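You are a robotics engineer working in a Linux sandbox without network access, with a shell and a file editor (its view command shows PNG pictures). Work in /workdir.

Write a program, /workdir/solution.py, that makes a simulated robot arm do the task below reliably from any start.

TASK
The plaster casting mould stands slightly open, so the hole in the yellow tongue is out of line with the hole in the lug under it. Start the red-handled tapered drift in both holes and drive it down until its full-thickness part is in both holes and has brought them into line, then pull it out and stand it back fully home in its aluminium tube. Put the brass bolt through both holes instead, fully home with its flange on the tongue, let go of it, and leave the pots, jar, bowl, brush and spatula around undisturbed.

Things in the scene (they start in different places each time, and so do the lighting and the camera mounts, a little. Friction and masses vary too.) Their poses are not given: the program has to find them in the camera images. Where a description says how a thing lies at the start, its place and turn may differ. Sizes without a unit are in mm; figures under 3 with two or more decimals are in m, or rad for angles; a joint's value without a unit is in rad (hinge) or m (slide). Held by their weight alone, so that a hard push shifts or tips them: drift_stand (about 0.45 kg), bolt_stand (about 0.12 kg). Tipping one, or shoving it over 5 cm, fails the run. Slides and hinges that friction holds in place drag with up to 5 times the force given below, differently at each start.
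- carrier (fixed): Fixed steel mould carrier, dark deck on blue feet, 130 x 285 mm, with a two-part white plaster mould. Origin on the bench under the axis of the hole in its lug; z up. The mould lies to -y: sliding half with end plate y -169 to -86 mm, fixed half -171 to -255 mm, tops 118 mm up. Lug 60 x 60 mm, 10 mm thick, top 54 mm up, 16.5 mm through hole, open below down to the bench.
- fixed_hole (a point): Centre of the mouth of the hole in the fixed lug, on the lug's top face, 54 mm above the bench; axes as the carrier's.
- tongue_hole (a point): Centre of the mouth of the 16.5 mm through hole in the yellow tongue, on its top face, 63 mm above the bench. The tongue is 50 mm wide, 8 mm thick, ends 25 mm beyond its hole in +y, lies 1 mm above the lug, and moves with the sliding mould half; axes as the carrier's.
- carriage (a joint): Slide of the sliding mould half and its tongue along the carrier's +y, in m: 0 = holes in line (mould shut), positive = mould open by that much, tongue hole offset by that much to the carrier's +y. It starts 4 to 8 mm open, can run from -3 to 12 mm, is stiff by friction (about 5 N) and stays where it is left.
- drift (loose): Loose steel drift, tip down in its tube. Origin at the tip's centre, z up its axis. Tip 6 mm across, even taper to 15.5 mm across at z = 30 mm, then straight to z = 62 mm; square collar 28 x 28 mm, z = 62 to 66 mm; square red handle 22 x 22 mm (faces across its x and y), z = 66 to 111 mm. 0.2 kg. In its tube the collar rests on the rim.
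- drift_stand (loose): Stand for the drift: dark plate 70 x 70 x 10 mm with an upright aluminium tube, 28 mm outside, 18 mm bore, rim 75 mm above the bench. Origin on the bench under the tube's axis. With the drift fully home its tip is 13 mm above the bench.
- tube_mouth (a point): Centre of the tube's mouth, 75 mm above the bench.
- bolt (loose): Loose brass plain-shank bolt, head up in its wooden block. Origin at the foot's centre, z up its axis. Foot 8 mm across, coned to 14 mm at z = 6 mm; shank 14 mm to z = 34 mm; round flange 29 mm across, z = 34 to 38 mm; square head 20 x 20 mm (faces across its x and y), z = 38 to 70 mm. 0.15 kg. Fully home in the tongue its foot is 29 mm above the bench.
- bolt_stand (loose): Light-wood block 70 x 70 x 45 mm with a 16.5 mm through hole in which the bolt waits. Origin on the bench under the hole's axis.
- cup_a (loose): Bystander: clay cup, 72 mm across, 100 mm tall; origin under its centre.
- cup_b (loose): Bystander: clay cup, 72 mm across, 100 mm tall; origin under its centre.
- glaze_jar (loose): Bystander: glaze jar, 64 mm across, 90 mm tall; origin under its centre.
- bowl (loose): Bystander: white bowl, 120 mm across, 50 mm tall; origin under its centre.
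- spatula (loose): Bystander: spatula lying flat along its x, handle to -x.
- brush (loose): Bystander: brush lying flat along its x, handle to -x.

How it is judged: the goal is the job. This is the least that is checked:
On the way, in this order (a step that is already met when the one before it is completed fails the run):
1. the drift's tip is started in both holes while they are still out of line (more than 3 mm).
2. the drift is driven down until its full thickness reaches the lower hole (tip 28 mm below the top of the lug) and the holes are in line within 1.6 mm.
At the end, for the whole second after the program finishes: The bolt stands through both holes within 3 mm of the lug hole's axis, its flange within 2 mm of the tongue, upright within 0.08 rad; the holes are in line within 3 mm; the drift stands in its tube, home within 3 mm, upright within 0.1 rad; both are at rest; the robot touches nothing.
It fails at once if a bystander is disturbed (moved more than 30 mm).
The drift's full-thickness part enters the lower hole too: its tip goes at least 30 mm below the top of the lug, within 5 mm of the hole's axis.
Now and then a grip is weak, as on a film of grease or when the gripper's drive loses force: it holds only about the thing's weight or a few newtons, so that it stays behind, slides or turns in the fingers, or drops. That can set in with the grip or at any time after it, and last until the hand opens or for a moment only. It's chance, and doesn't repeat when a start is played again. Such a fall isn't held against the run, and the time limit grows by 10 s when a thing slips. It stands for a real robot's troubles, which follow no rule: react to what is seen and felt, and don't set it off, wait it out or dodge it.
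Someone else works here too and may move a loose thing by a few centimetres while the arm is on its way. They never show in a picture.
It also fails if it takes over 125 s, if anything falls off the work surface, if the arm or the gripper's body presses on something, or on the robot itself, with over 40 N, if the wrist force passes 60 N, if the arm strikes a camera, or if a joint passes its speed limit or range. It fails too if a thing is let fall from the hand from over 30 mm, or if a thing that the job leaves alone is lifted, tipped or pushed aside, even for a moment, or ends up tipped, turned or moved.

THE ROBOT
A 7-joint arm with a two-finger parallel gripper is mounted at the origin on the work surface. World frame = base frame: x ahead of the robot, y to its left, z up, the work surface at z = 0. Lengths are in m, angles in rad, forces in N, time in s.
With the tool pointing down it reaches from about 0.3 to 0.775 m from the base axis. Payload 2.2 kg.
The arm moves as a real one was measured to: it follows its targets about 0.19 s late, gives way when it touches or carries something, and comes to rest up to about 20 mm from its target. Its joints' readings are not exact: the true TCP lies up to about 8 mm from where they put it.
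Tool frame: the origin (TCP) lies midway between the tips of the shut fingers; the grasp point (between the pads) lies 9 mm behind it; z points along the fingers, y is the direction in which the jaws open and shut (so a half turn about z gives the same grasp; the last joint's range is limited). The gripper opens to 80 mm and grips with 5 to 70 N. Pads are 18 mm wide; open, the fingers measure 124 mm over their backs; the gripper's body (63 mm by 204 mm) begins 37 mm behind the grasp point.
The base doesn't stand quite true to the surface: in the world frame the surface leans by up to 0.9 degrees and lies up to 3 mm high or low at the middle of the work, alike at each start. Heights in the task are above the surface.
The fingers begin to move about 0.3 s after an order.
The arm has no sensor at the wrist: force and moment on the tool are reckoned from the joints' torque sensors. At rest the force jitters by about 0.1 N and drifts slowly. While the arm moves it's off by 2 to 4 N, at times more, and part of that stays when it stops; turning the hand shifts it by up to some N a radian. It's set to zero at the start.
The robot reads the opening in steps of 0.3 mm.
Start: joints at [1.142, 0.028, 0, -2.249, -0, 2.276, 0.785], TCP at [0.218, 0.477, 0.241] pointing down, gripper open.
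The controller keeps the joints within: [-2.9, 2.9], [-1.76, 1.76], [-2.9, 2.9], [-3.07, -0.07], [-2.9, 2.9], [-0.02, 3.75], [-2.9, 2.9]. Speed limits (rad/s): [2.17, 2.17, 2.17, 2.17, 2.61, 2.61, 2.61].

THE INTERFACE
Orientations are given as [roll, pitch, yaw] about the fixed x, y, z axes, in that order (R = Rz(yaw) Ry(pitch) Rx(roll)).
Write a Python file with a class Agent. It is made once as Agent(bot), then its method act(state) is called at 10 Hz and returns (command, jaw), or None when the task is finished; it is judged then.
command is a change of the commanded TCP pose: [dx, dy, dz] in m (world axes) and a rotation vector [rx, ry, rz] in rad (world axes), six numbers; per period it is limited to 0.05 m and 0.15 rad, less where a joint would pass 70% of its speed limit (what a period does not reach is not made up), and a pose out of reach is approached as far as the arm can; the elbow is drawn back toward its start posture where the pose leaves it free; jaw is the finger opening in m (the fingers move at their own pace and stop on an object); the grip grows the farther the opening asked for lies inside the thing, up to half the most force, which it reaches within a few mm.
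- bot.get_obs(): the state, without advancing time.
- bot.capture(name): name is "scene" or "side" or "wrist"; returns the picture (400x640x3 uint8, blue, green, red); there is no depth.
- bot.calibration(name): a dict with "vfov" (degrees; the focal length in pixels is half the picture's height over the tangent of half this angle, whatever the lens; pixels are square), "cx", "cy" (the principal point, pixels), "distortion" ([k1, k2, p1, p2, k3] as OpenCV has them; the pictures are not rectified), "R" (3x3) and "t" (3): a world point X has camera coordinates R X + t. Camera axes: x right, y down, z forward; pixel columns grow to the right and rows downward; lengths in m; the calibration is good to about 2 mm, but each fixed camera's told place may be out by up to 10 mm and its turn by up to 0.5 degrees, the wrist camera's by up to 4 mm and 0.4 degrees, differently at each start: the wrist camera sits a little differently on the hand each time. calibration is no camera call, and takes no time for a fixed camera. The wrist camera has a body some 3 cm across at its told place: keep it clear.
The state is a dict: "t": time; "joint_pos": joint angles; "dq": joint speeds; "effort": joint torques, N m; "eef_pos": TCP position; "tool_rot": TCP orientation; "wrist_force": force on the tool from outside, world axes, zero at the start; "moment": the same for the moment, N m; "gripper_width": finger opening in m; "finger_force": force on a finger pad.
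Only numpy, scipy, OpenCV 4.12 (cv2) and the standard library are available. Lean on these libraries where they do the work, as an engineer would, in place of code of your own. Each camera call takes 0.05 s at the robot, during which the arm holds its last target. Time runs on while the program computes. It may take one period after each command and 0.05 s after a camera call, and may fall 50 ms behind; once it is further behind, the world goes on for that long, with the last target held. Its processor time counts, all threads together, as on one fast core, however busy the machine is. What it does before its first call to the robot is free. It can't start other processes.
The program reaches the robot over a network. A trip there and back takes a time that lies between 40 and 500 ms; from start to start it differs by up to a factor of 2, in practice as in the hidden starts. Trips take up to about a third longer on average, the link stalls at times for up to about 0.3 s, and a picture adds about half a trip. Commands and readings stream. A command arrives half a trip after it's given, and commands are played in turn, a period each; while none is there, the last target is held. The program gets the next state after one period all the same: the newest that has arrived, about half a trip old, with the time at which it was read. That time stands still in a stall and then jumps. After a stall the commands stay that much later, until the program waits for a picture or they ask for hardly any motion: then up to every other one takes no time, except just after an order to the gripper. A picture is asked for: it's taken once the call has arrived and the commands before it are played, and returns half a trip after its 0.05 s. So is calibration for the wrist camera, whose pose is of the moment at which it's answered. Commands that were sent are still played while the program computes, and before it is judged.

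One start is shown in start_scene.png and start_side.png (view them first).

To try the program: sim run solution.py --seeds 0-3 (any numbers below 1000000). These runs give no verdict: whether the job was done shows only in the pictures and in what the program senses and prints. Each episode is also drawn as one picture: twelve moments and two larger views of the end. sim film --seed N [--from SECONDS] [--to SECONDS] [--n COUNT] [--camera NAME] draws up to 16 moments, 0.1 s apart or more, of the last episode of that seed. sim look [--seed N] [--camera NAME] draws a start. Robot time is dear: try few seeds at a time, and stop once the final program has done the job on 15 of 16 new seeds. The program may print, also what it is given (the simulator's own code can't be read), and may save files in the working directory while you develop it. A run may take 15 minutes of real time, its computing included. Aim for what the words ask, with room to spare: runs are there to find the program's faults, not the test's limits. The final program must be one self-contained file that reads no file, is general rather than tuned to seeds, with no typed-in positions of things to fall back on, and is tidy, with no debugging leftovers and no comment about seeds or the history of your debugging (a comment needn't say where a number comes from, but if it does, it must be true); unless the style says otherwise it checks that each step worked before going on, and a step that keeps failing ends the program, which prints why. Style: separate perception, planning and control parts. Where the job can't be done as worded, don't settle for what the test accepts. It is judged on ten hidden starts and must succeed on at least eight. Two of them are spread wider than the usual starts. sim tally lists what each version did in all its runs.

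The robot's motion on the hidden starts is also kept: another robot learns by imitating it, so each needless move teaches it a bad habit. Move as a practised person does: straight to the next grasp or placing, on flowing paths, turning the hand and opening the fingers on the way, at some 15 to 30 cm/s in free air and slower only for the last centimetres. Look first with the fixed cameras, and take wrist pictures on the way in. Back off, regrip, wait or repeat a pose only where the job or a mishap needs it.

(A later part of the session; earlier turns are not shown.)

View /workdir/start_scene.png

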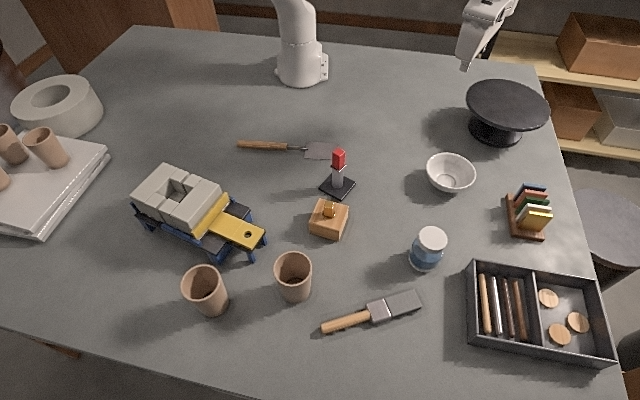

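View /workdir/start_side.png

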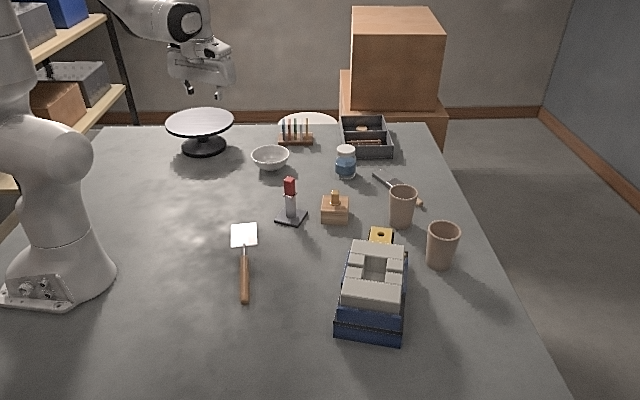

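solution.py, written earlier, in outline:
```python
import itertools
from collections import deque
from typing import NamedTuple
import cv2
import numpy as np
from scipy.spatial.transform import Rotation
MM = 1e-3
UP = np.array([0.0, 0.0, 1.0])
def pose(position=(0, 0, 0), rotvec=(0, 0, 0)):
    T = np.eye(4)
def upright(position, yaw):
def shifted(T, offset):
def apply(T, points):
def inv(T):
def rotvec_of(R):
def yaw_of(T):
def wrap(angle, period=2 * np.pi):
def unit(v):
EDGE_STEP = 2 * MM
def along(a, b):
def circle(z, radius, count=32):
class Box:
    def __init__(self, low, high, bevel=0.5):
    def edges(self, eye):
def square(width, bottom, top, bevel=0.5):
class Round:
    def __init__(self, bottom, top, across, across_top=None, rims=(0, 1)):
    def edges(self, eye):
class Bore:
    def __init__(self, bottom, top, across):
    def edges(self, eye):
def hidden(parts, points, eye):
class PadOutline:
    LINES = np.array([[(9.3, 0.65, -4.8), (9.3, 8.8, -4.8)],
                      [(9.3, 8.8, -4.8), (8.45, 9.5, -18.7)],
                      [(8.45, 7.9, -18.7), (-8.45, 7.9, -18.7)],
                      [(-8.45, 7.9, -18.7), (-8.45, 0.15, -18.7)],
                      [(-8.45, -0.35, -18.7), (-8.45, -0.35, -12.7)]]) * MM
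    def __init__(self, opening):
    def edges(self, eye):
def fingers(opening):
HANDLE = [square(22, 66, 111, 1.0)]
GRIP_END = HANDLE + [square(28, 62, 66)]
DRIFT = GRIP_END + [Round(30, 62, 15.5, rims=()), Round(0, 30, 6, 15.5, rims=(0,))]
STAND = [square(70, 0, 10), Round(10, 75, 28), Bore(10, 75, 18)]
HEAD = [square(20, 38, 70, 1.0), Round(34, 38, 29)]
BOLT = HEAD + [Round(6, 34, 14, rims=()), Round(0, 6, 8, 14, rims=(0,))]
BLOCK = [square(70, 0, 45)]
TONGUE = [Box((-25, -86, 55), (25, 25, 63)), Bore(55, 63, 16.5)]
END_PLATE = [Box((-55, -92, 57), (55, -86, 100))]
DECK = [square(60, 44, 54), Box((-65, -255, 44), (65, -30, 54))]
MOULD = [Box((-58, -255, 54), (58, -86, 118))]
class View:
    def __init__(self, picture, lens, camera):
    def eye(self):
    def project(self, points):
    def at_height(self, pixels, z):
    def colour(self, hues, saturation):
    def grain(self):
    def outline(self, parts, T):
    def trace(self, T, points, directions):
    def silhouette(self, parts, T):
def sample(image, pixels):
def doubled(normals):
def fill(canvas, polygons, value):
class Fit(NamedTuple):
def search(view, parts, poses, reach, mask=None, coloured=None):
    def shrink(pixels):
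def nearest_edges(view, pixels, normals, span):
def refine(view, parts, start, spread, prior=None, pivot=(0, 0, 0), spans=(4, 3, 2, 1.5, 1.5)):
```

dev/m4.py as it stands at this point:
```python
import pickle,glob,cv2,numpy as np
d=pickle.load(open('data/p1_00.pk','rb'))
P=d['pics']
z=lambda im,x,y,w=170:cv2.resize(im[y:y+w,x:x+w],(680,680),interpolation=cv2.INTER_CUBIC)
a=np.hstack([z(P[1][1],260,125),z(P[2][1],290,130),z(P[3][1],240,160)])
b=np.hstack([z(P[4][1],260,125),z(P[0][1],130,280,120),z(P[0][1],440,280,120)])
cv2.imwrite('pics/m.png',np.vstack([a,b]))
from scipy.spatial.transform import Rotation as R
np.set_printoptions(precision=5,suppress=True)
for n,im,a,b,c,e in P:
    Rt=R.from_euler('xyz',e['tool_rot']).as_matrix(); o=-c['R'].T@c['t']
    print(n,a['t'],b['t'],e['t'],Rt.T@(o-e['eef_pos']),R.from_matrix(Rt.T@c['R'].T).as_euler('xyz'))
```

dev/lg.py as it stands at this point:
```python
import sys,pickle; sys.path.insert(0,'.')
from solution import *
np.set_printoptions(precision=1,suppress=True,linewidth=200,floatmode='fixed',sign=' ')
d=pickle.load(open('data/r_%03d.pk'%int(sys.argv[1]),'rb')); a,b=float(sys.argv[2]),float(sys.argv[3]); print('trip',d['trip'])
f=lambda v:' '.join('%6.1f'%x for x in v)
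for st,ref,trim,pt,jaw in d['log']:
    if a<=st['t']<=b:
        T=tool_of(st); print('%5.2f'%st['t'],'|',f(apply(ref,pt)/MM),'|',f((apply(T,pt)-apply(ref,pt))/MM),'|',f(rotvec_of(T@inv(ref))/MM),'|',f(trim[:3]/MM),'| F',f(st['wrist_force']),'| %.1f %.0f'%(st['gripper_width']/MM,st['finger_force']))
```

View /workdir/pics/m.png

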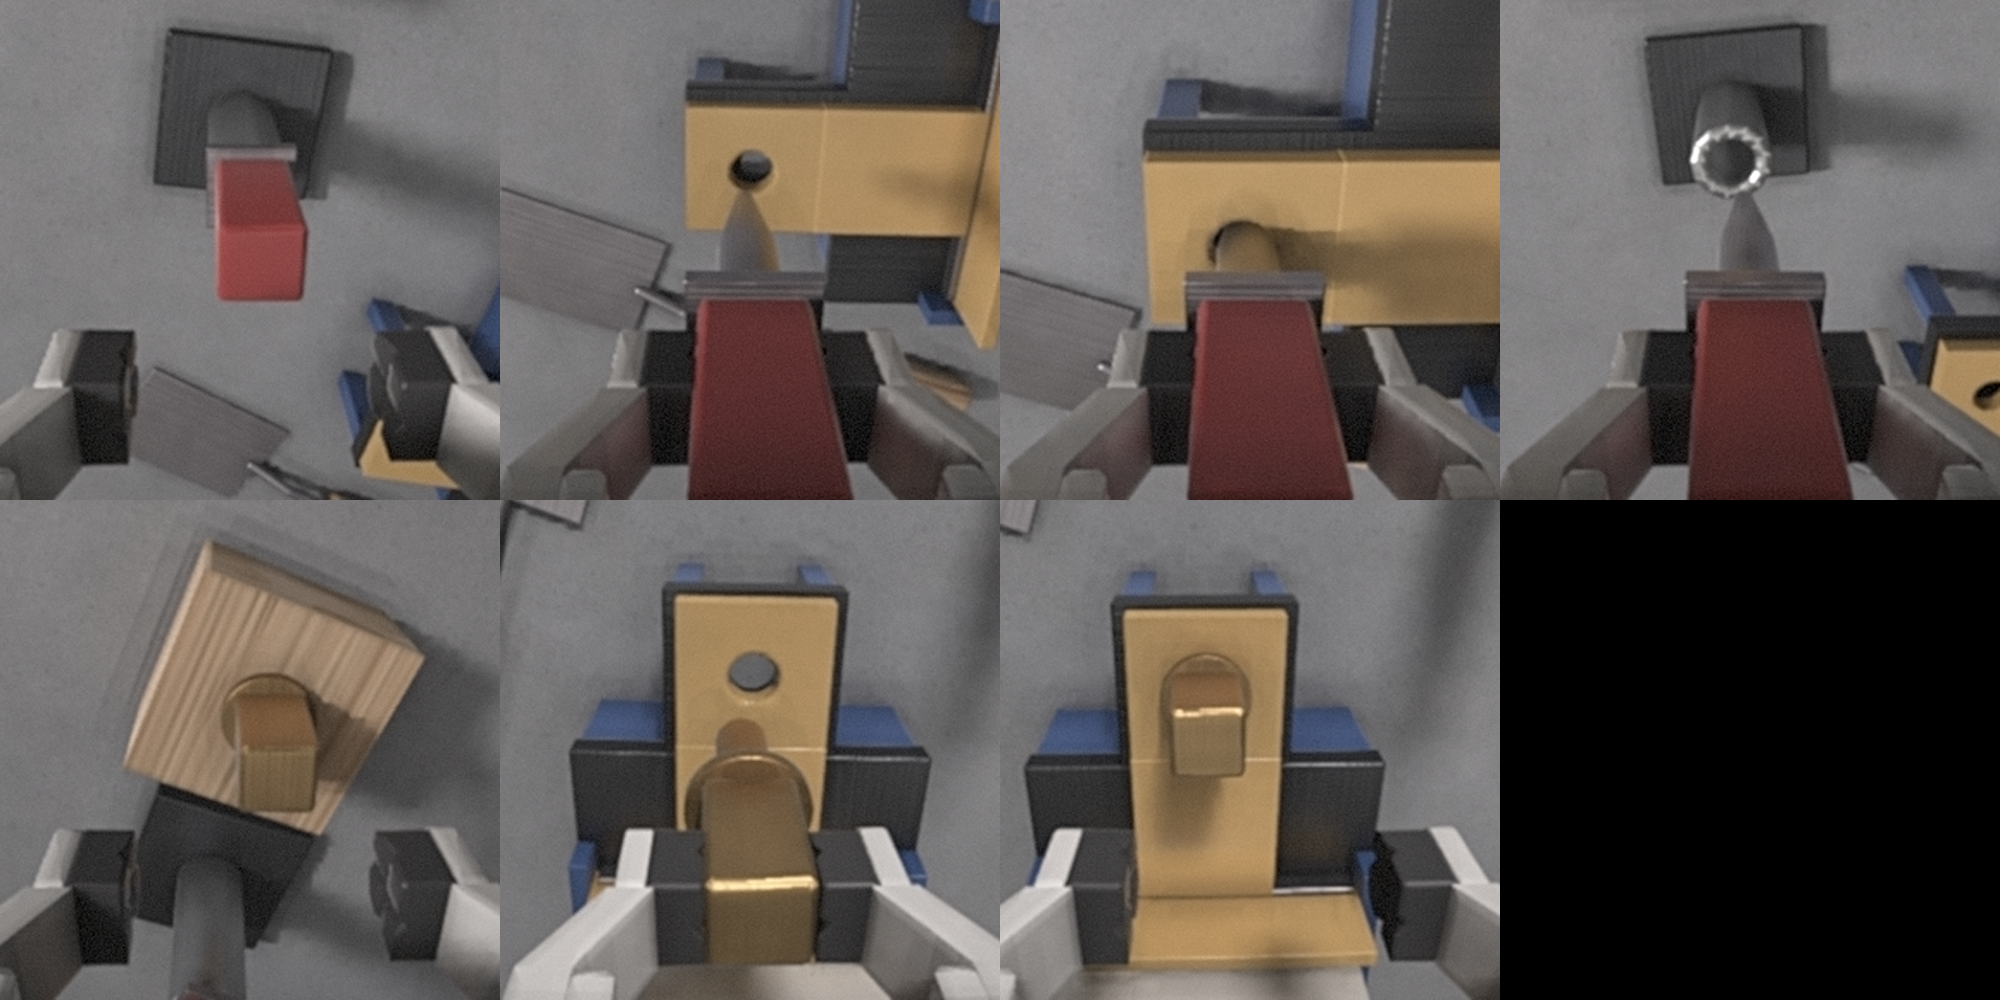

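```bash
cd /workdir; cat > dev/ident.py <<'E'
import sys,pickle,glob; sys.path.insert(0,'.')
from solution import *
from scipy.optimize import least_squares
np.set_printoptions(precision=3,suppress=True,linewidth=200)
LINKS=((0,.333,0),(0,0,-1),(0,.316,1),(.0825,0,1),(-.0825,.384,-1),(0,0,1),(.088,0,1))
def fk(q):
    T=np.eye(4);F=[]
    for (a,d,al),x in zip(LINKS,q):
        T=T@pose((a,0,0),(al*np.pi/2,0,0))@upright((0,0,d),x);F.append(T)
    return np.array(F)
def jac(q,p):
    F=fk(q); return np.vstack([np.cross(F[:,:3,2],p-F[:,:3,3]).T,F[:,:3,2].T])
segs=[]
def add(S,P,hold,free):
    t=np.array([s['t'] for s in S]); cut=[0]+[i for i in range(1,len(t)) if t[i]-t[i-1]>.25]+[len(t)]
    dq=np.array([s['dq'] for s in S]); q=np.array([s['joint_pos'] for s in S])
    for a,b in zip(cut,cut[1:]):
        # command i is sent on state i; the one that follows a picture is logged with the older state
        if b-a<12: continue
        I=[i for i in range(a+1,b-1) if free[i] and t[i+1]-t[i-1]>.1]
        if not I: continue
        tc=np.median(t[a:b]-.1*np.arange(a,b))+.1*np.arange(max(a-2,0),b-1); C=P[max(a-2,0):b-1]
        R0=C[0]; X=np.array([np.r_[T[:3,3],rotvec_of(T@inv(R0))] for T in C])
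        Y=np.array([np.r_[S[i]['eef_pos'],rotvec_of(tool_of(S[i])@inv(R0))] for i in I])
        segs.append(dict(t=t[I],tc=tc,X=X,Y=Y,J=np.array([jac(q[i],S[i]['eef_pos']) for i in I]),dq=dq[I],ddq=np.array([(dq[i+1]-dq[i-1])/(t[i+1]-t[i-1]) for i in I]),w=np.array([hold[i] for i in I]),q=q[I]))
d=pickle.load(open('data/p1_00.pk','rb'));S=[l[0] for l in d['log']]
print([apply(inv(fk(s['joint_pos'])[-1]),s['eef_pos']) for s in S[::60]])
add(S,[shifted(hand_at(l[1],l[2]),(0,0,0)) for l in d['log']],[0]*len(S),[1]*len(S))
for f in sys.argv[1:]:
    d=pickle.load(open('data/r_%03d.pk'%int(f),'rb'));S=[l[0] for l in d['log']];P=[]
    for l in d['log']:
        if len(l)>5: P.append(l[5]); continue
        st,ref,trim,pt,jaw=l
        T=pose(rotvec=trim[3:])@ref;T[:3,3]=ref[:3,3]+trim[:3];P.append(T)
    hold=[(s['finger_force']>5)*(2 if s['gripper_width']>.021 else 1.5) for s in S]
    add(S,P,hold,[not h or s['eef_pos'][2]>(.135 if h==2 else .11) for h,s in zip(hold,S)])
n=len(segs)
x0=np.log(np.r_[750,15,[40,30,50,25,35,25,10],37,2,[4,6,5,5,3,2,1],[.6,.6,.6,.6,.4,.3,.3],3,[.5,.5,.3,.3,.05,.05,.02]])
def model(x,s):
    p=np.exp(x[:33]);J=s['J'];Jt=J.transpose(0,2,1)
    K=Jt*np.repeat(p[:2],3)@J+np.diag(p[2:9]);D=Jt*np.repeat(p[9:11],3)@J+np.diag(p[11:18]);M=Jt*np.repeat([p[25],0],3)@J+np.diag(p[26:33])
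    tau=(D@s['dq'][...,None]+M@s['ddq'][...,None])[...,0]+p[18:25]*np.tanh(s['dq']/.01)+J[:,2]*s['w'][:,None]+x[33:40]
    Ki=np.linalg.inv(K); C=J@Ki
    slack=np.sqrt(((C*(p[18:25]*(1-np.tanh(s['dq']/.01)**2))[:,None])**2).sum(2))
    return (C@tau[...,None])[...,0],slack
sc=np.repeat([.001,.005],3)
def res(x,raw=False):
    r=[] if raw else [(x[:33]-x0)*np.r_[30,np.full(32,2)],x[33:40]*3]
    for k,s in enumerate(segs):
        c=np.array([np.interp(s['t']-x[40+k],s['tc'],s['X'][:,j]) for j in range(6)]).T
        e,sl=model(x,s); v=np.abs((s['J']@s['dq'][...,None])[...,0])
        s.setdefault('sl',sl)
        r.append(((c-s['Y']-e)/np.sqrt(sc**2+s['sl']**2+(.01*v)**2)).ravel() if not raw else np.c_[s['t'],(c-s['Y'])/MM,(c-s['Y']-e)/MM,s['dq']])
    return np.concatenate(r)
o=least_squares(res,np.r_[x0,np.zeros(7),np.full(n,.45)],loss='soft_l1',max_nfev=60);x=o.x;p=np.exp(x[:33])
print('K',p[:9],'\nD',p[9:18],'\nf',p[18:25],'\nM',p[25:],'\ng',x[33:40],'\ndelay',x[40:],np.sqrt(np.mean(o.fun**2)),np.median(abs(o.fun)))
R=res(x,True); print('median abs raw/resid',np.median(abs(R[:,1:13]),0)); np.save('data/res.npy',R)
E
python3 dev/ident.py 0; python3 -c "
import numpy as np
R=np.load('data/res.npy')
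for r in R[165:300]: print('%5.2f'%r[0],'|',' '.join('%6.1f'%x for x in r[1:7]),'|',' '.join('%6.1f'%x for x in r[7:13]),'|',' '.join('%6.3f'%x for x in r[13:]))"
```

```text
[array([-0.   , -0.   ,  0.219]), array([-0.   , -0.   ,  0.219]), array([ 0.   , -0.   ,  0.219])]
K [480.562  15.943  29.861  60.879  29.064  16.67   27.172  81.701  10.754] 
D [29.776  1.763  5.174 11.01   7.621  5.447  2.238  7.177  0.669] 
f [0.791 1.106 0.407 0.849 0.489 1.765 0.491] 
M [3.937 0.363 1.297 0.23  0.133 0.05  0.045 0.018] 
g [-0.245 -0.995  0.322 -0.154 -0.163  0.205  0.212] 
delay [0.514 0.524 0.514 0.505 0.515 0.52  0.492 0.496 0.509 0.524 0.53 ] 1.0801042508728285 0.665435643657466
median abs raw/resid [ 3.037  1.871  2.773  5.903 10.355 16.292  1.54   0.926  1.025  3.534  4.978  4.628]
 4.03 |   18.7   -7.2   -6.3   10.8    2.4  -32.1 |    1.7   -1.1   -1.1    2.5   -3.3   -1.8 | -0.304  0.285 -0.013  0.271  0.120  0.000 -0.035
 4.13 |   16.0   -5.1   -5.1   11.5    3.1  -25.2 |    1.7   -0.8   -0.7    2.2   -0.7   -0.3 | -0.257  0.254  0.000  0.245  0.090  0.001 -0.014
 4.23 |   12.5   -2.3   -3.7   12.7    4.5  -17.1 |    1.6   -0.1   -0.5    6.5    3.3   14.4 | -0.195  0.209 -0.000  0.203  0.056  0.001  0.000
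 5.25 |    2.8    1.7    0.6    9.5   -1.3   -2.8 |    4.3    1.7   -0.9    9.6    2.8    1.7 |  0.000  0.001  0.000  0.000 -0.000  0.001 -0.000
 5.34 |    2.8    1.7    0.6    9.4   -1.3   -2.8 |    4.6    1.7   -1.1    9.1    2.9    3.1 |  0.000 -0.000  0.001  0.000 -0.000  0.001  0.001
 5.44 |    2.8    1.7    0.6    9.4   -1.3   -2.9 |    4.4    1.9   -0.6    8.9    0.7    1.1 | -0.001  0.001  0.000 -0.000 -0.001 -0.000 -0.001
 5.54 |    5.0    2.1   -2.7   16.5   -2.8   -6.8 |    2.1    1.3    0.8    2.0    3.8    4.1 | -0.078  0.015  0.077  0.007  0.014  0.015 -0.000
 5.64 |    4.9    1.2   -5.9   16.1   -2.7   -8.9 |    2.4    1.8    0.8    4.4    5.0    3.2 | -0.115  0.056  0.096  0.000  0.009  0.069  0.000
 5.75 |    3.8    0.7   -7.5   15.2   -2.3  -10.0 |    0.8    1.3    0.5    5.8    5.9    3.4 | -0.118  0.098  0.087  0.001  0.007  0.100  0.001
 5.84 |    2.9    1.2   -7.5   15.4   -2.4   -9.4 |    0.2    1.0    0.4    5.0    6.2    1.0 | -0.112  0.116  0.085  0.001  0.007  0.112 -0.000
 5.95 |    3.2    2.6   -6.6   16.6   -2.9   -7.3 |    1.2    1.5    1.1    3.0    5.8    5.0 | -0.103  0.120  0.093 -0.000  0.013  0.121  0.001
 6.05 |    3.5    3.1   -6.6   16.9   -3.1   -6.1 |    2.0    1.6    1.1    1.9    5.7    4.6 | -0.092  0.122  0.099 -0.001  0.017  0.127  0.000
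 6.14 |    3.5    3.0   -6.7   16.7   -3.1   -5.7 |    1.7    1.6    1.0    2.6    6.2    3.6 | -0.084  0.122  0.097  0.000  0.012  0.130 -0.000
 6.23 |    3.3    2.7   -6.8   16.5   -3.0   -5.7 |    1.6    1.6    1.0    3.6    6.1    2.0 | -0.079  0.124  0.092  0.000  0.008  0.128 -0.000
 6.34 |    3.1    2.5   -7.0   16.5   -3.0   -6.0 |    1.4    1.6    0.8    3.6    6.5    1.4 | -0.077  0.126  0.089  0.000  0.007  0.132 -0.001
 6.44 |    3.1    2.3   -6.9   16.5   -3.1   -6.3 |    1.4    1.4    0.8    4.0    6.6    3.1 | -0.077  0.126  0.086  0.000  0.006  0.132  0.001
 6.54 |    3.0    2.2   -6.8   16.6   -3.1   -6.4 |    1.2    1.5    0.7    5.4    7.1    1.4 | -0.076  0.124  0.082  0.001  0.003  0.132  0.000
 6.64 |    2.8    2.1   -6.7   16.6   -3.2   -6.3 |    1.8    1.7    0.2    6.4    7.4    0.7 | -0.074  0.122  0.079 -0.001  0.001  0.128  0.000
 6.75 |    2.9    2.2   -4.5   16.4   -3.7   -6.1 |    2.1    2.0    0.3    5.7    7.1   -1.0 | -0.064  0.100  0.066  0.000  0.000  0.094 -0.001
 6.84 |    3.0    2.1   -1.2   16.0   -4.8   -5.8 |    2.7    2.0    0.6    4.5    6.7    0.4 | -0.054  0.057  0.053  0.000  0.000  0.048 -0.000
 6.94 |    3.1    1.9    0.5   15.0   -5.9   -5.1 |    3.4    2.1    0.1    3.3    2.3    1.3 | -0.048  0.009  0.046 -0.000  0.000  0.009 -0.000
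 7.05 |    2.8    1.7    0.6   13.2   -6.2   -4.3 |    4.0    2.1   -1.0    1.9    1.4    2.6 | -0.047 -0.000  0.040  0.000 -0.000  0.007 -0.000
 7.14 |    2.6    1.5    0.7   11.7   -6.4   -3.6 |    4.3    1.8   -0.6    1.0   -3.1    3.3 | -0.044  0.001  0.041 -0.001  0.000  0.003 -0.000
 7.23 |    2.6    1.3    0.8   10.3   -6.7   -3.0 |    3.6    1.5   -0.7    0.2   -3.6    3.8 | -0.044  0.001  0.041  0.001 -0.000  0.003  0.000
 7.32 |    2.6    1.2    0.9    9.0   -7.0   -2.5 |    4.2    1.6   -0.8   -1.8   -3.3    2.7 | -0.042 -0.000  0.040 -0.001 -0.000  0.003 -0.001
 7.44 |    2.6    1.0    0.9    7.1   -7.5   -1.7 |    4.1    1.4   -0.6   -2.0   -5.2    4.8 | -0.040  0.001  0.038 -0.000 -0.001  0.002  0.000
 7.55 |    2.6    0.9    1.0    5.6   -7.9   -1.2 |    4.1    1.2   -0.9   -5.1   -4.2    4.4 | -0.037 -0.001  0.036  0.000  0.000  0.003 -0.001
 7.63 |    2.6    0.8    1.1    4.5   -8.2   -0.9 |    4.4    1.1   -0.8   -4.5   -5.5    7.0 | -0.035 -0.001  0.035 -0.001 -0.001  0.002  0.001
 7.75 |    2.7    0.6    1.1    2.9   -8.6   -0.6 |    4.1    1.2   -0.5   -7.0   -6.3    6.7 | -0.034  0.001  0.034 -0.000  0.001  0.002  0.000
 7.84 |    2.7    0.6    1.2    2.0   -8.8   -0.4 |    3.8    1.5   -0.7    0.9    4.2    8.8 | -0.033 -0.002  0.018 -0.000 -0.027  0.011  0.006
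 8.93 |   -7.1   -3.0   32.9   -5.0    3.2  -17.7 |   -2.7   -0.7    4.6    1.0    2.4    0.9 | -0.013 -0.457  0.001  0.064 -0.047 -0.457  0.042
 9.04 |  -12.9   -9.3   18.4   -9.0    8.2  -26.2 |   -0.3   -0.4    1.0   -0.1    0.9    1.8 | -0.051 -0.377 -0.000 -0.026 -0.032 -0.304  0.063
 9.14 |  -21.4  -17.7    7.1  -11.6   12.5  -37.3 |   -1.3   -1.4   -1.1   -2.6    5.0    1.9 | -0.128 -0.322 -0.001 -0.270 -0.022 -0.019  0.070
 9.23 |  -27.2  -23.1    5.0  -10.2    8.0  -46.4 |   -1.1   -0.5   -0.9    0.2    5.3    2.1 | -0.177 -0.325 -0.047 -0.464 -0.033 -0.001  0.064
 9.34 |  -29.8  -24.3    8.0   -3.2  -10.2  -52.5 |   -1.9    0.9   -0.2    3.8    5.9    2.9 | -0.201 -0.386 -0.128 -0.594 -0.049  0.012  0.043
 9.44 |  -30.2  -21.6   10.7    2.3  -22.8  -53.1 |   -3.1    1.6   -0.7    5.2   10.2    3.2 | -0.227 -0.455 -0.153 -0.648 -0.070  0.105  0.029
 9.55 |  -28.2  -16.5   11.4    5.0  -28.4  -48.9 |   -2.5    2.0   -0.2    6.6    9.0    3.0 | -0.234 -0.489 -0.141 -0.622 -0.081  0.099  0.022
 9.64 |  -23.3  -10.6    8.3    4.5  -29.4  -41.2 |   -2.4    1.1    0.7    5.7    6.8   -3.5 | -0.210 -0.445 -0.101 -0.548 -0.064  0.115  0.007
 9.74 |  -15.0   -3.4    1.2    1.3  -26.3  -28.6 |   -1.5    1.1   -0.1    1.4    6.7  -10.0 | -0.140 -0.286 -0.036 -0.431 -0.011  0.203  0.000
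10.72 |   -0.8   -0.2    4.2   -3.6  -20.4  -18.0 |   -0.1   -0.5    0.1   -1.3  -10.7  -12.5 | -0.001  0.000  0.000  0.000  0.000  0.000  0.000
10.84 |   -0.7   -0.2    4.2   -3.6  -20.4  -18.0 |    0.2   -0.7   -0.2   -0.7  -11.2  -13.6 |  0.001 -0.001  0.000 -0.000 -0.001 -0.001  0.000
10.94 |   -1.3   -1.0    4.0   -6.6  -22.7  -20.2 |   -1.0   -0.6    1.4    1.3   -2.3    3.1 | -0.006  0.001  0.004 -0.001 -0.000  0.013  0.022
11.03 |   -4.8   -3.9    3.1  -15.9  -29.3  -26.7 |   -0.9   -1.3    2.6    7.4   -1.3   -3.2 | -0.059  0.000  0.030 -0.053 -0.197  0.129  0.216
11.12 |   -4.2   -2.3    0.2   -9.0  -18.1  -20.0 |    1.4   -1.5    0.8    6.2    2.0   -0.3 | -0.062  0.001  0.035 -0.078 -0.054  0.069  0.063
11.24 |   -1.8   -1.9   -3.2   -7.7   -9.7  -16.4 |    0.8   -0.6   -0.1   -4.2    0.7  -10.7 | -0.046  0.021  0.020 -0.054 -0.000  0.016 -0.001
11.33 |   -0.4   -1.6   -5.2   -6.9   -6.6  -14.4 |    0.3   -0.5   -0.6   -1.4   -0.6   -6.7 | -0.041  0.071  0.021 -0.017  0.000  0.011  0.000
11.44 |   -0.4   -2.2   -5.4   -7.3   -8.7  -13.5 |   -1.6   -0.9   -0.3   -1.6    1.0   -7.4 | -0.045  0.110  0.020 -0.005 -0.001  0.049 -0.001
11.54 |   -0.7   -1.3   -4.5   -6.7  -12.1  -11.9 |   -0.3   -0.5   -0.1   -2.1    2.2   -7.6 | -0.045  0.118  0.025 -0.017 -0.001  0.099 -0.001
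11.63 |   -0.4   -0.4   -0.5   -5.6  -15.5  -10.6 |   -0.8   -0.6    1.2   -1.3    1.2   -4.5 | -0.037  0.091  0.032 -0.006 -0.001  0.062  0.001
11.72 |    0.7    0.2    1.8   -4.8  -17.8  -10.3 |   -1.1   -0.3    1.3   -1.9    0.9   -7.4 | -0.030  0.050  0.038  0.001 -0.000  0.036 -0.001
11.83 |    1.5   -0.2    2.7   -4.6  -18.5  -11.0 |    0.6   -0.7    0.8   -2.2   -0.4   -4.9 | -0.025  0.011  0.036 -0.000  0.000  0.012  0.001
11.93 |    1.8   -0.4    2.4   -4.7  -18.0  -11.2 |    1.9   -0.5   -0.9   -3.1    0.5   -7.1 | -0.026  0.000  0.034 -0.000 -0.000  0.009 -0.000
12.03 |    1.7   -0.2    0.0   -4.7  -16.5  -10.8 |    0.3   -0.4   -0.3   -0.4    1.1   -5.5 | -0.025  0.009  0.030  0.001 -0.002  0.020  0.001
12.13 |    2.0    0.2   -1.5   -4.4  -14.9  -10.6 |    0.3   -0.3    0.3   -1.1    0.6   -5.6 | -0.023  0.034  0.032 -0.001  0.000  0.042  0.000
12.23 |    2.5    0.2   -2.2   -3.7  -14.0  -10.8 |    0.3   -0.2    0.4    0.3    1.1   -7.3 | -0.019  0.059  0.032  0.000 -0.001  0.060 -0.000
12.34 |    3.0   -0.1   -2.2   -2.9  -13.5  -11.0 |    0.6   -0.1    0.4    0.0    1.6   -6.8 | -0.021  0.075  0.028  0.001  0.000  0.071 -0.000
12.43 |    3.2   -0.1   -1.8   -2.1  -13.5  -11.0 |    1.2   -0.2    0.5    0.9    2.4   -6.1 | -0.022  0.077  0.026  0.000 -0.000  0.073  0.000
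12.54 |    3.6    0.1   -0.5   -1.2  -13.6  -10.6 |    1.8    0.1    1.1    1.7    2.6   -5.2 | -0.023  0.069  0.024  0.000 -0.001  0.059  0.000
18.38 |    3.8    6.5   34.1    4.3  -13.4   -5.9 |   -1.8   -0.1    6.0    1.9    1.6   -0.9 | -0.000 -0.425  0.027  0.189  0.007 -0.464  0.002
18.48 |    7.6   17.0   18.7    2.5   -2.0  -11.9 |   -1.7    3.1    3.3   11.7    1.7   -3.5 |  0.000 -0.254  0.148  0.230 -0.000 -0.292  0.087
18.57 |   13.6   26.1    5.1    1.3    9.5  -14.8 |   -3.3    4.3    3.8   13.5   -1.1   -4.5 |  0.069  0.026  0.227  0.297 -0.001 -0.109  0.286
18.68 |   19.8   29.9   -1.6   -0.5   16.6  -15.3 |   -1.3    5.2    0.3    8.3    4.4   -2.1 |  0.193  0.232  0.210  0.396  0.001 -0.039  0.399
18.78 |   23.7   27.9   -3.9   -4.5   19.2  -15.5 |   -1.7    3.9    0.6    4.8    4.2   -1.0 |  0.248  0.419  0.170  0.535 -0.001 -0.038  0.415
18.88 |   23.6   23.2   -3.3   -9.3   18.3  -15.5 |   -1.2    3.5    0.7    4.8    5.0   -0.9 |  0.240  0.494  0.120  0.599 -0.010 -0.058  0.363
18.97 |   20.2   16.6   -1.3  -12.6   16.6  -16.1 |   -0.1    2.6    1.3    6.1    5.5   -1.4 |  0.200  0.479  0.065  0.570 -0.046 -0.069  0.290
19.95 |    0.4   -0.8    7.7  -15.3   10.5  -15.6 |    1.1   -1.1    2.9  -14.3   17.3   -9.7 |  0.001  0.000 -0.000  0.001  0.001 -0.001  0.000
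20.04 |    0.3   -0.8    7.6  -15.4   10.5  -15.7 |    1.4   -0.9    2.7  -14.8   18.8  -10.1 | -0.000 -0.001  0.000  0.001  0.000 -0.000  0.000
20.15 |    0.4   -0.8    7.7  -15.3   10.5  -15.7 |    1.0   -1.3    2.0  -10.9   12.1  -11.3 |  0.000  0.001  0.000  0.002 -0.001 -0.006  0.000
20.25 |   -0.8    2.0   18.7  -24.5   17.4  -18.3 |   -2.5   -1.8    8.8    1.7    3.9   -3.1 |  0.019 -0.001  0.001  0.147 -0.062 -0.352  0.076
20.35 |    0.0    1.0   11.5  -20.2   12.6  -17.3 |   -2.5   -3.3    3.0   -1.0    7.5   -0.5 |  0.036 -0.001 -0.002  0.135 -0.009 -0.196  0.045
20.45 |    1.4   -0.4    2.9  -19.3   16.9  -17.5 |   -0.6   -2.1    0.9   -4.6    6.9   -2.1 |  0.032  0.007 -0.019  0.047 -0.001 -0.079  0.009
20.55 |    4.0   -0.3   -3.0  -18.5   21.8  -17.5 |   -1.0   -1.8   -0.1   -7.7    8.0  -10.0 |  0.019  0.083 -0.028  0.042  0.000 -0.020  0.001
20.65 |    5.0    1.2   -2.2  -18.7   24.0  -16.6 |   -1.6   -1.3    1.3   -8.2    7.5  -10.7 |  0.014  0.153 -0.025  0.089  0.000 -0.047 -0.000
20.74 |    5.3    2.0   -1.0  -18.1   21.2  -16.1 |   -1.6   -1.0    1.1   -7.7    9.1  -12.8 |  0.020  0.177 -0.024  0.113 -0.000 -0.023 -0.001
20.84 |    4.0    1.7    1.0  -17.1   15.6  -16.1 |   -1.8   -1.0    2.4   -9.4   17.6  -13.9 |  0.025  0.158 -0.023  0.092 -0.001 -0.000 -0.001
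20.94 |    2.9    0.8    4.4  -15.6    9.4  -16.3 |   -1.2   -1.0    3.0   -9.4   14.7  -13.1 |  0.023  0.102 -0.024  0.054  0.000 -0.000 -0.001
21.04 |    2.2    0.7    6.8  -14.5    5.9  -16.3 |   -1.0   -1.0    3.5   -8.8   13.4  -11.3 |  0.019  0.039 -0.022  0.025  0.001 -0.000 -0.000
21.15 |    2.4    1.3    5.0  -13.8    4.8  -16.3 |    1.0   -0.3    2.2   -6.5   13.0  -11.9 |  0.021  0.011 -0.019  0.006 -0.001  0.000  0.001
21.25 |    3.2    1.6    2.8  -13.0    3.7  -16.7 |    0.9   -0.3    1.9   -5.0    8.0  -12.1 |  0.022  0.021 -0.018  0.008 -0.000 -0.001  0.001
21.35 |    3.9    1.4    1.2  -11.8    1.3  -17.0 |    1.1   -0.4    1.6   -6.0    4.7  -12.8 |  0.022  0.042 -0.018  0.010  0.002  0.001 -0.000
21.46 |    4.5    1.4    0.4   -9.9   -3.7  -17.0 |    2.0    0.1    1.2   -2.3   -1.9  -13.2 |  0.017  0.055 -0.019  0.008 -0.000 -0.001 -0.000
21.54 |    5.1    1.8    0.3   -8.2   -8.5  -16.7 |    2.3    0.3    0.5   -0.7   -7.6  -12.9 |  0.015  0.060 -0.018  0.010  0.000 -0.002 -0.001
21.65 |    5.9    2.4    0.4   -6.2  -13.9  -16.4 |    2.1    0.5    1.8   -4.4    3.7  -12.8 |  0.014  0.061 -0.016  0.007  0.000  0.042 -0.001
21.75 |    5.8    2.3    0.2   -5.7  -14.8  -16.6 |    3.2    0.6    1.9   -3.4    3.8  -14.0 |  0.017  0.061 -0.016  0.003 -0.000  0.063 -0.001
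21.85 |    5.9    2.1    0.6   -5.1  -15.5  -16.7 |    4.0    0.9    2.2   -2.2    3.5  -12.5 |  0.014  0.060 -0.016 -0.000 -0.000  0.066 -0.000
25.85 |    3.9    1.1   -0.1   -0.4   -8.1  -19.5 |    3.9    1.8   -1.8    2.7    1.2  -13.4 |  0.004  0.001 -0.014  0.004  0.000  0.004 -0.000
25.94 |    3.5    1.8   -0.2   -0.0   -7.7  -18.4 |    4.1    2.7   -2.7    1.5   -4.0  -10.5 | -0.000 -0.001 -0.013  0.003  0.002 -0.000  0.000
26.06 |    3.2    2.4   -0.3    0.4   -7.3  -17.3 |    4.1    2.8   -2.7    1.3   -2.6  -13.6 | -0.001 -0.000 -0.005  0.001 -0.001  0.000 -0.001
26.16 |    2.6    2.4    5.0    0.1   -6.3  -17.2 |   -0.1    1.0    0.4   -0.3    0.5  -11.7 | -0.000 -0.001  0.000  0.023 -0.001 -0.002  0.000
26.25 |    0.6    1.7   16.0   -1.1   -1.9  -17.2 |   -1.9    0.4    4.3   -4.7   16.1  -12.7 |  0.001 -0.024  0.000  0.056  0.000  0.001 -0.000
26.35 |   -3.0    0.7   27.0   -3.6    7.3  -17.2 |   -2.2    0.2    6.6   -2.7   11.5  -11.4 |  0.001 -0.141  0.002  0.062  0.000 -0.143  0.001
26.46 |   -5.6    0.0   31.1   -3.7   10.1  -17.2 |   -3.3   -0.0    6.6    0.1    9.5  -12.3 |  0.002 -0.273 -0.000  0.066  0.000 -0.327 -0.000
26.55 |   -2.9    1.4   25.1   -3.4   11.0    7.1 |   -3.9   -1.3    5.6    2.6    8.8    8.5 |  0.011 -0.286  0.001  0.092  0.001 -0.336 -0.000
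26.65 |    5.8    4.9   11.3   -4.2   13.0   55.8 |   -2.5   -0.5    0.9   -0.3    9.0    6.4 |  0.027 -0.133  0.000  0.204 -0.001 -0.246 -0.345
26.75 |   15.7    8.5    0.6   -6.7   15.5   93.1 |   -2.9   -0.6    1.7   -8.9    3.9   13.5 |  0.000  0.076  0.043  0.357  0.000 -0.183 -0.672
26.85 |   23.8   10.7   -5.8   -8.1   17.3  112.6 |   -1.8   -0.9   -0.8    0.8    8.0   10.1 | -0.002  0.277  0.065  0.553 -0.058 -0.187 -0.820
26.95 |   26.7   10.3   -9.0   -6.9   18.8  113.3 |   -1.5   -1.8   -0.6    1.4    7.0    9.7 | -0.006  0.439  0.083  0.700 -0.083 -0.191 -0.827
27.06 |   23.4    7.1  -14.9   -5.8   21.0   94.8 |   -0.9   -1.4   -2.4   -0.9    6.7    9.7 | -0.024  0.518  0.084  0.678 -0.081 -0.096 -0.681
27.16 |   14.6    2.8  -18.3   -5.8   23.4   59.0 |   -0.8   -1.2   -2.7   -1.8   15.1    5.6 | -0.009  0.497  0.032  0.481 -0.051 -0.001 -0.400
28.19 |    1.2   -1.2    2.6   -5.7    3.7   13.1 |    3.1   -0.9    0.8   -5.6    5.9   18.8 | -0.000  0.000 -0.000 -0.000 -0.000  0.000  0.000
28.29 |    1.2   -1.2    2.6   -5.7    3.7   13.1 |    3.3   -0.8    0.9   -6.0    6.5   17.7 | -0.000  0.000  0.000 -0.001 -0.000  0.001 -0.000
28.38 |    1.2   -1.2    2.6   -5.7    3.7   13.1 |    3.0   -0.4    1.6   -6.5    5.8   18.5 | -0.000  0.001  0.000 -0.001  0.000  0.001  0.000
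28.49 |   -0.6   -4.0   -3.7    1.9   -0.5   24.3 |   -0.4   -0.6   -1.1   -4.5   -6.2   -2.5 | -0.016  0.015  0.000 -0.002 -0.002 -0.001 -0.198
28.58 |   -0.2   -5.1   -7.1    4.6   -3.5   17.5 |   -2.4   -1.1   -0.4   -9.3    2.8    2.4 | -0.044  0.055 -0.000 -0.002 -0.000  0.044 -0.118
28.69 |    0.6   -4.4   -7.7    4.2   -4.5   11.1 |   -2.0   -1.3   -0.1  -11.9    3.0    1.8 | -0.054  0.092 -0.000 -0.000  0.001  0.087 -0.065
28.79 |    0.5   -2.4   -6.9    3.7   -5.3    9.9 |   -1.5   -0.7    0.3  -10.4    3.6    0.6 | -0.035  0.102 -0.002 -0.001 -0.000  0.095 -0.036
28.88 |   -0.7   -1.8   -7.3    4.3   -5.7   11.4 |   -2.0   -0.8    0.0   -6.4    5.2    0.3 | -0.008  0.106 -0.011 -0.002  0.001  0.114 -0.036
28.99 |   -1.7   -2.0   -7.6    4.9   -5.4   11.2 |    0.1   -1.5    0.1   -2.3    5.9   -1.9 |  0.001  0.104 -0.004 -0.021  0.000  0.135 -0.029
29.09 |   -1.7   -1.7   -6.9    5.0   -5.5    9.8 |   -0.0   -1.1    0.4   -3.0    5.9    0.4 |  0.000  0.104 -0.000 -0.022 -0.000  0.133 -0.013
29.20 |   -1.5   -0.7   -6.3    4.9   -5.9    8.8 |   -0.9   -1.0    0.1   -0.6    7.4   12.8 |  0.001  0.103  0.000 -0.008  0.000  0.117 -0.001
29.29 |   -1.5   -0.5   -4.9    4.8   -6.2    8.4 |   -2.7   -1.2   -0.2   -1.4    8.2   13.6 |  0.000  0.093 -0.000  0.001  0.001  0.100 -0.000
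29.39 |   -1.3   -0.8   -1.5    5.0   -6.7    7.9 |   -1.8   -1.1    0.6   -0.8    7.4    8.7 |  0.001  0.058 -0.001 -0.000  0.000  0.060 -0.003
29.49 |   -1.4   -0.9    0.5    5.4   -7.1    7.2 |   -1.6   -0.9    0.8   -0.6    6.1   10.9 | -0.001  0.016 -0.002 -0.001  0.001  0.021 -0.002
29.59 |   -1.6   -0.4    0.7    5.5   -6.5    7.0 |   -1.0   -0.6   -0.2    1.2    6.0   12.0 |  0.000  0.003 -0.000  0.000  0.000  0.014 -0.000
29.70 |   -1.6   -0.1    0.7    5.4   -6.1    6.9 |    0.0    0.4   -1.2    3.5   -4.5    9.4 | -0.001  0.001 -0.000  0.000  0.000  0.000 -0.002
29.78 |   -1.4   -0.0    0.6    5.4   -6.0    6.8 |    0.8    0.6   -1.3    5.4   -4.2    7.7 |  0.001  0.000 -0.001 -0.002 -0.001  0.000 -0.003
29.88 |   -1.3    0.0    0.7    5.5   -6.0    6.5 |    0.7    1.0   -1.5    5.5   -4.1    6.6 |  0.000 -0.000 -0.003 -0.001 -0.001  0.000 -0.003
29.99 |   -1.3    0.3    0.6    5.7   -5.9    6.3 |    0.6    1.3   -1.3    5.5   -4.3    3.7 |  0.000 -0.000 -0.004 -0.001 -0.001  0.000 -0.005
30.09 |   -1.4    0.5    0.6    5.8   -5.9    6.2 |    0.1    1.2   -1.2    0.1   -5.0    4.8 |  0.000  0.000 -0.003 -0.000  0.006  0.001 -0.007
30.20 |   -1.4    0.7    0.7    5.6   -6.0    6.2 |    0.1    1.0   -1.4    3.8   -6.5    2.9 |  0.006  0.000 -0.008  0.001  0.009 -0.001 -0.009
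30.28 |   -1.5    0.8    0.7    5.6   -6.0    6.2 |    0.8    0.7   -1.4    4.0   -4.7    4.4 |  0.009 -0.000 -0.008 -0.001  0.010  0.000 -0.007
30.38 |   -1.4    0.7    0.7    5.4   -6.1    6.2 |   -0.7   -0.1   -0.5   -0.1    3.3    7.2 |  0.010  0.001 -0.006  0.002  0.017  0.008 -0.005
31.38 |  -11.2   -3.5   40.6    2.0   13.7   18.1 |   -1.7    1.3    4.5    0.5    6.9   -4.2 | -0.000 -0.453 -0.006 -0.001  0.009 -0.430 -0.163
31.49 |  -21.0   -9.9   33.8    3.9   17.4   41.1 |   -2.8    0.4    0.4    0.4    4.5   -4.5 | -0.011 -0.541 -0.013 -0.102  0.014 -0.398 -0.451
31.58 |  -30.0  -16.1   24.2    5.0   21.6   62.4 |   -1.6    0.8   -1.2   -0.5    3.0   -5.1 | -0.076 -0.625 -0.001 -0.379  0.013 -0.206 -0.740
31.70 |  -38.3  -19.9   11.1    6.8   23.6   85.7 |   -1.6    1.8   -2.7   -4.7   12.3   -4.6 | -0.180 -0.664  0.013 -0.715  0.018  0.001 -1.072
31.79 |  -40.8  -19.7    5.0    8.8   10.6  100.9 |   -0.6    2.4   -4.5   -4.7   -6.0   -3.6 | -0.269 -0.647  0.052 -0.860  0.026  0.001 -1.282
31.89 |  -41.5  -18.2    4.2    7.4   -6.8  112.3 |   -2.6    2.5   -4.0  -13.2    6.1   -2.9 | -0.305 -0.634  0.050 -0.964  0.047  0.217 -1.449
31.99 |  -42.0  -16.5    6.2    3.4  -16.3  117.9 |   -2.6    2.7   -3.2  -15.8    7.1   -2.0 | -0.283 -0.634  0.010 -0.990  0.064  0.279 -1.539
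32.10 |  -40.6  -14.9    8.5   -2.0  -23.8  117.5 |   -2.2    2.4   -3.0  -19.4    7.2   -1.4 | -0.271 -0.647  0.001 -0.949  0.067  0.244 -1.542
32.18 |  -38.0  -13.8    9.2   -6.3  -28.0  111.7 |   -2.1    2.4   -2.8  -20.1    6.8   -0.5 | -0.243 -0.647 -0.017 -0.888  0.055  0.193 -1.469
32.29 |  -33.2  -11.9    8.5  -10.0  -31.7   99.8 |   -1.8    2.6   -1.7  -21.0    4.5    0.9 | -0.138 -0.616 -0.115 -0.780  0.028  0.140 -1.309
32.39 |  -27.3   -9.1    2.4  -11.5  -31.6   83.2 |   -2.1    2.2   -0.5  -17.3    2.5   -0.6 | -0.074 -0.507 -0.150 -0.690  0.004  0.211 -1.073
32.50 |  -19.3   -5.3   -7.2  -10.8  -26.4   60.1 |   -2.5    1.4   -0.1  -12.6    2.7   -1.5 | -0.038 -0.269 -0.121 -0.586 -0.001  0.377 -0.736
32.59 |  -10.8   -1.7  -12.2   -9.4  -21.1   35.0 |   -1.6    1.0   -0.8  -11.2    5.0   -1.3 | -0.014 -0.010 -0.059 -0.436 -0.000  0.476 -0.375
```

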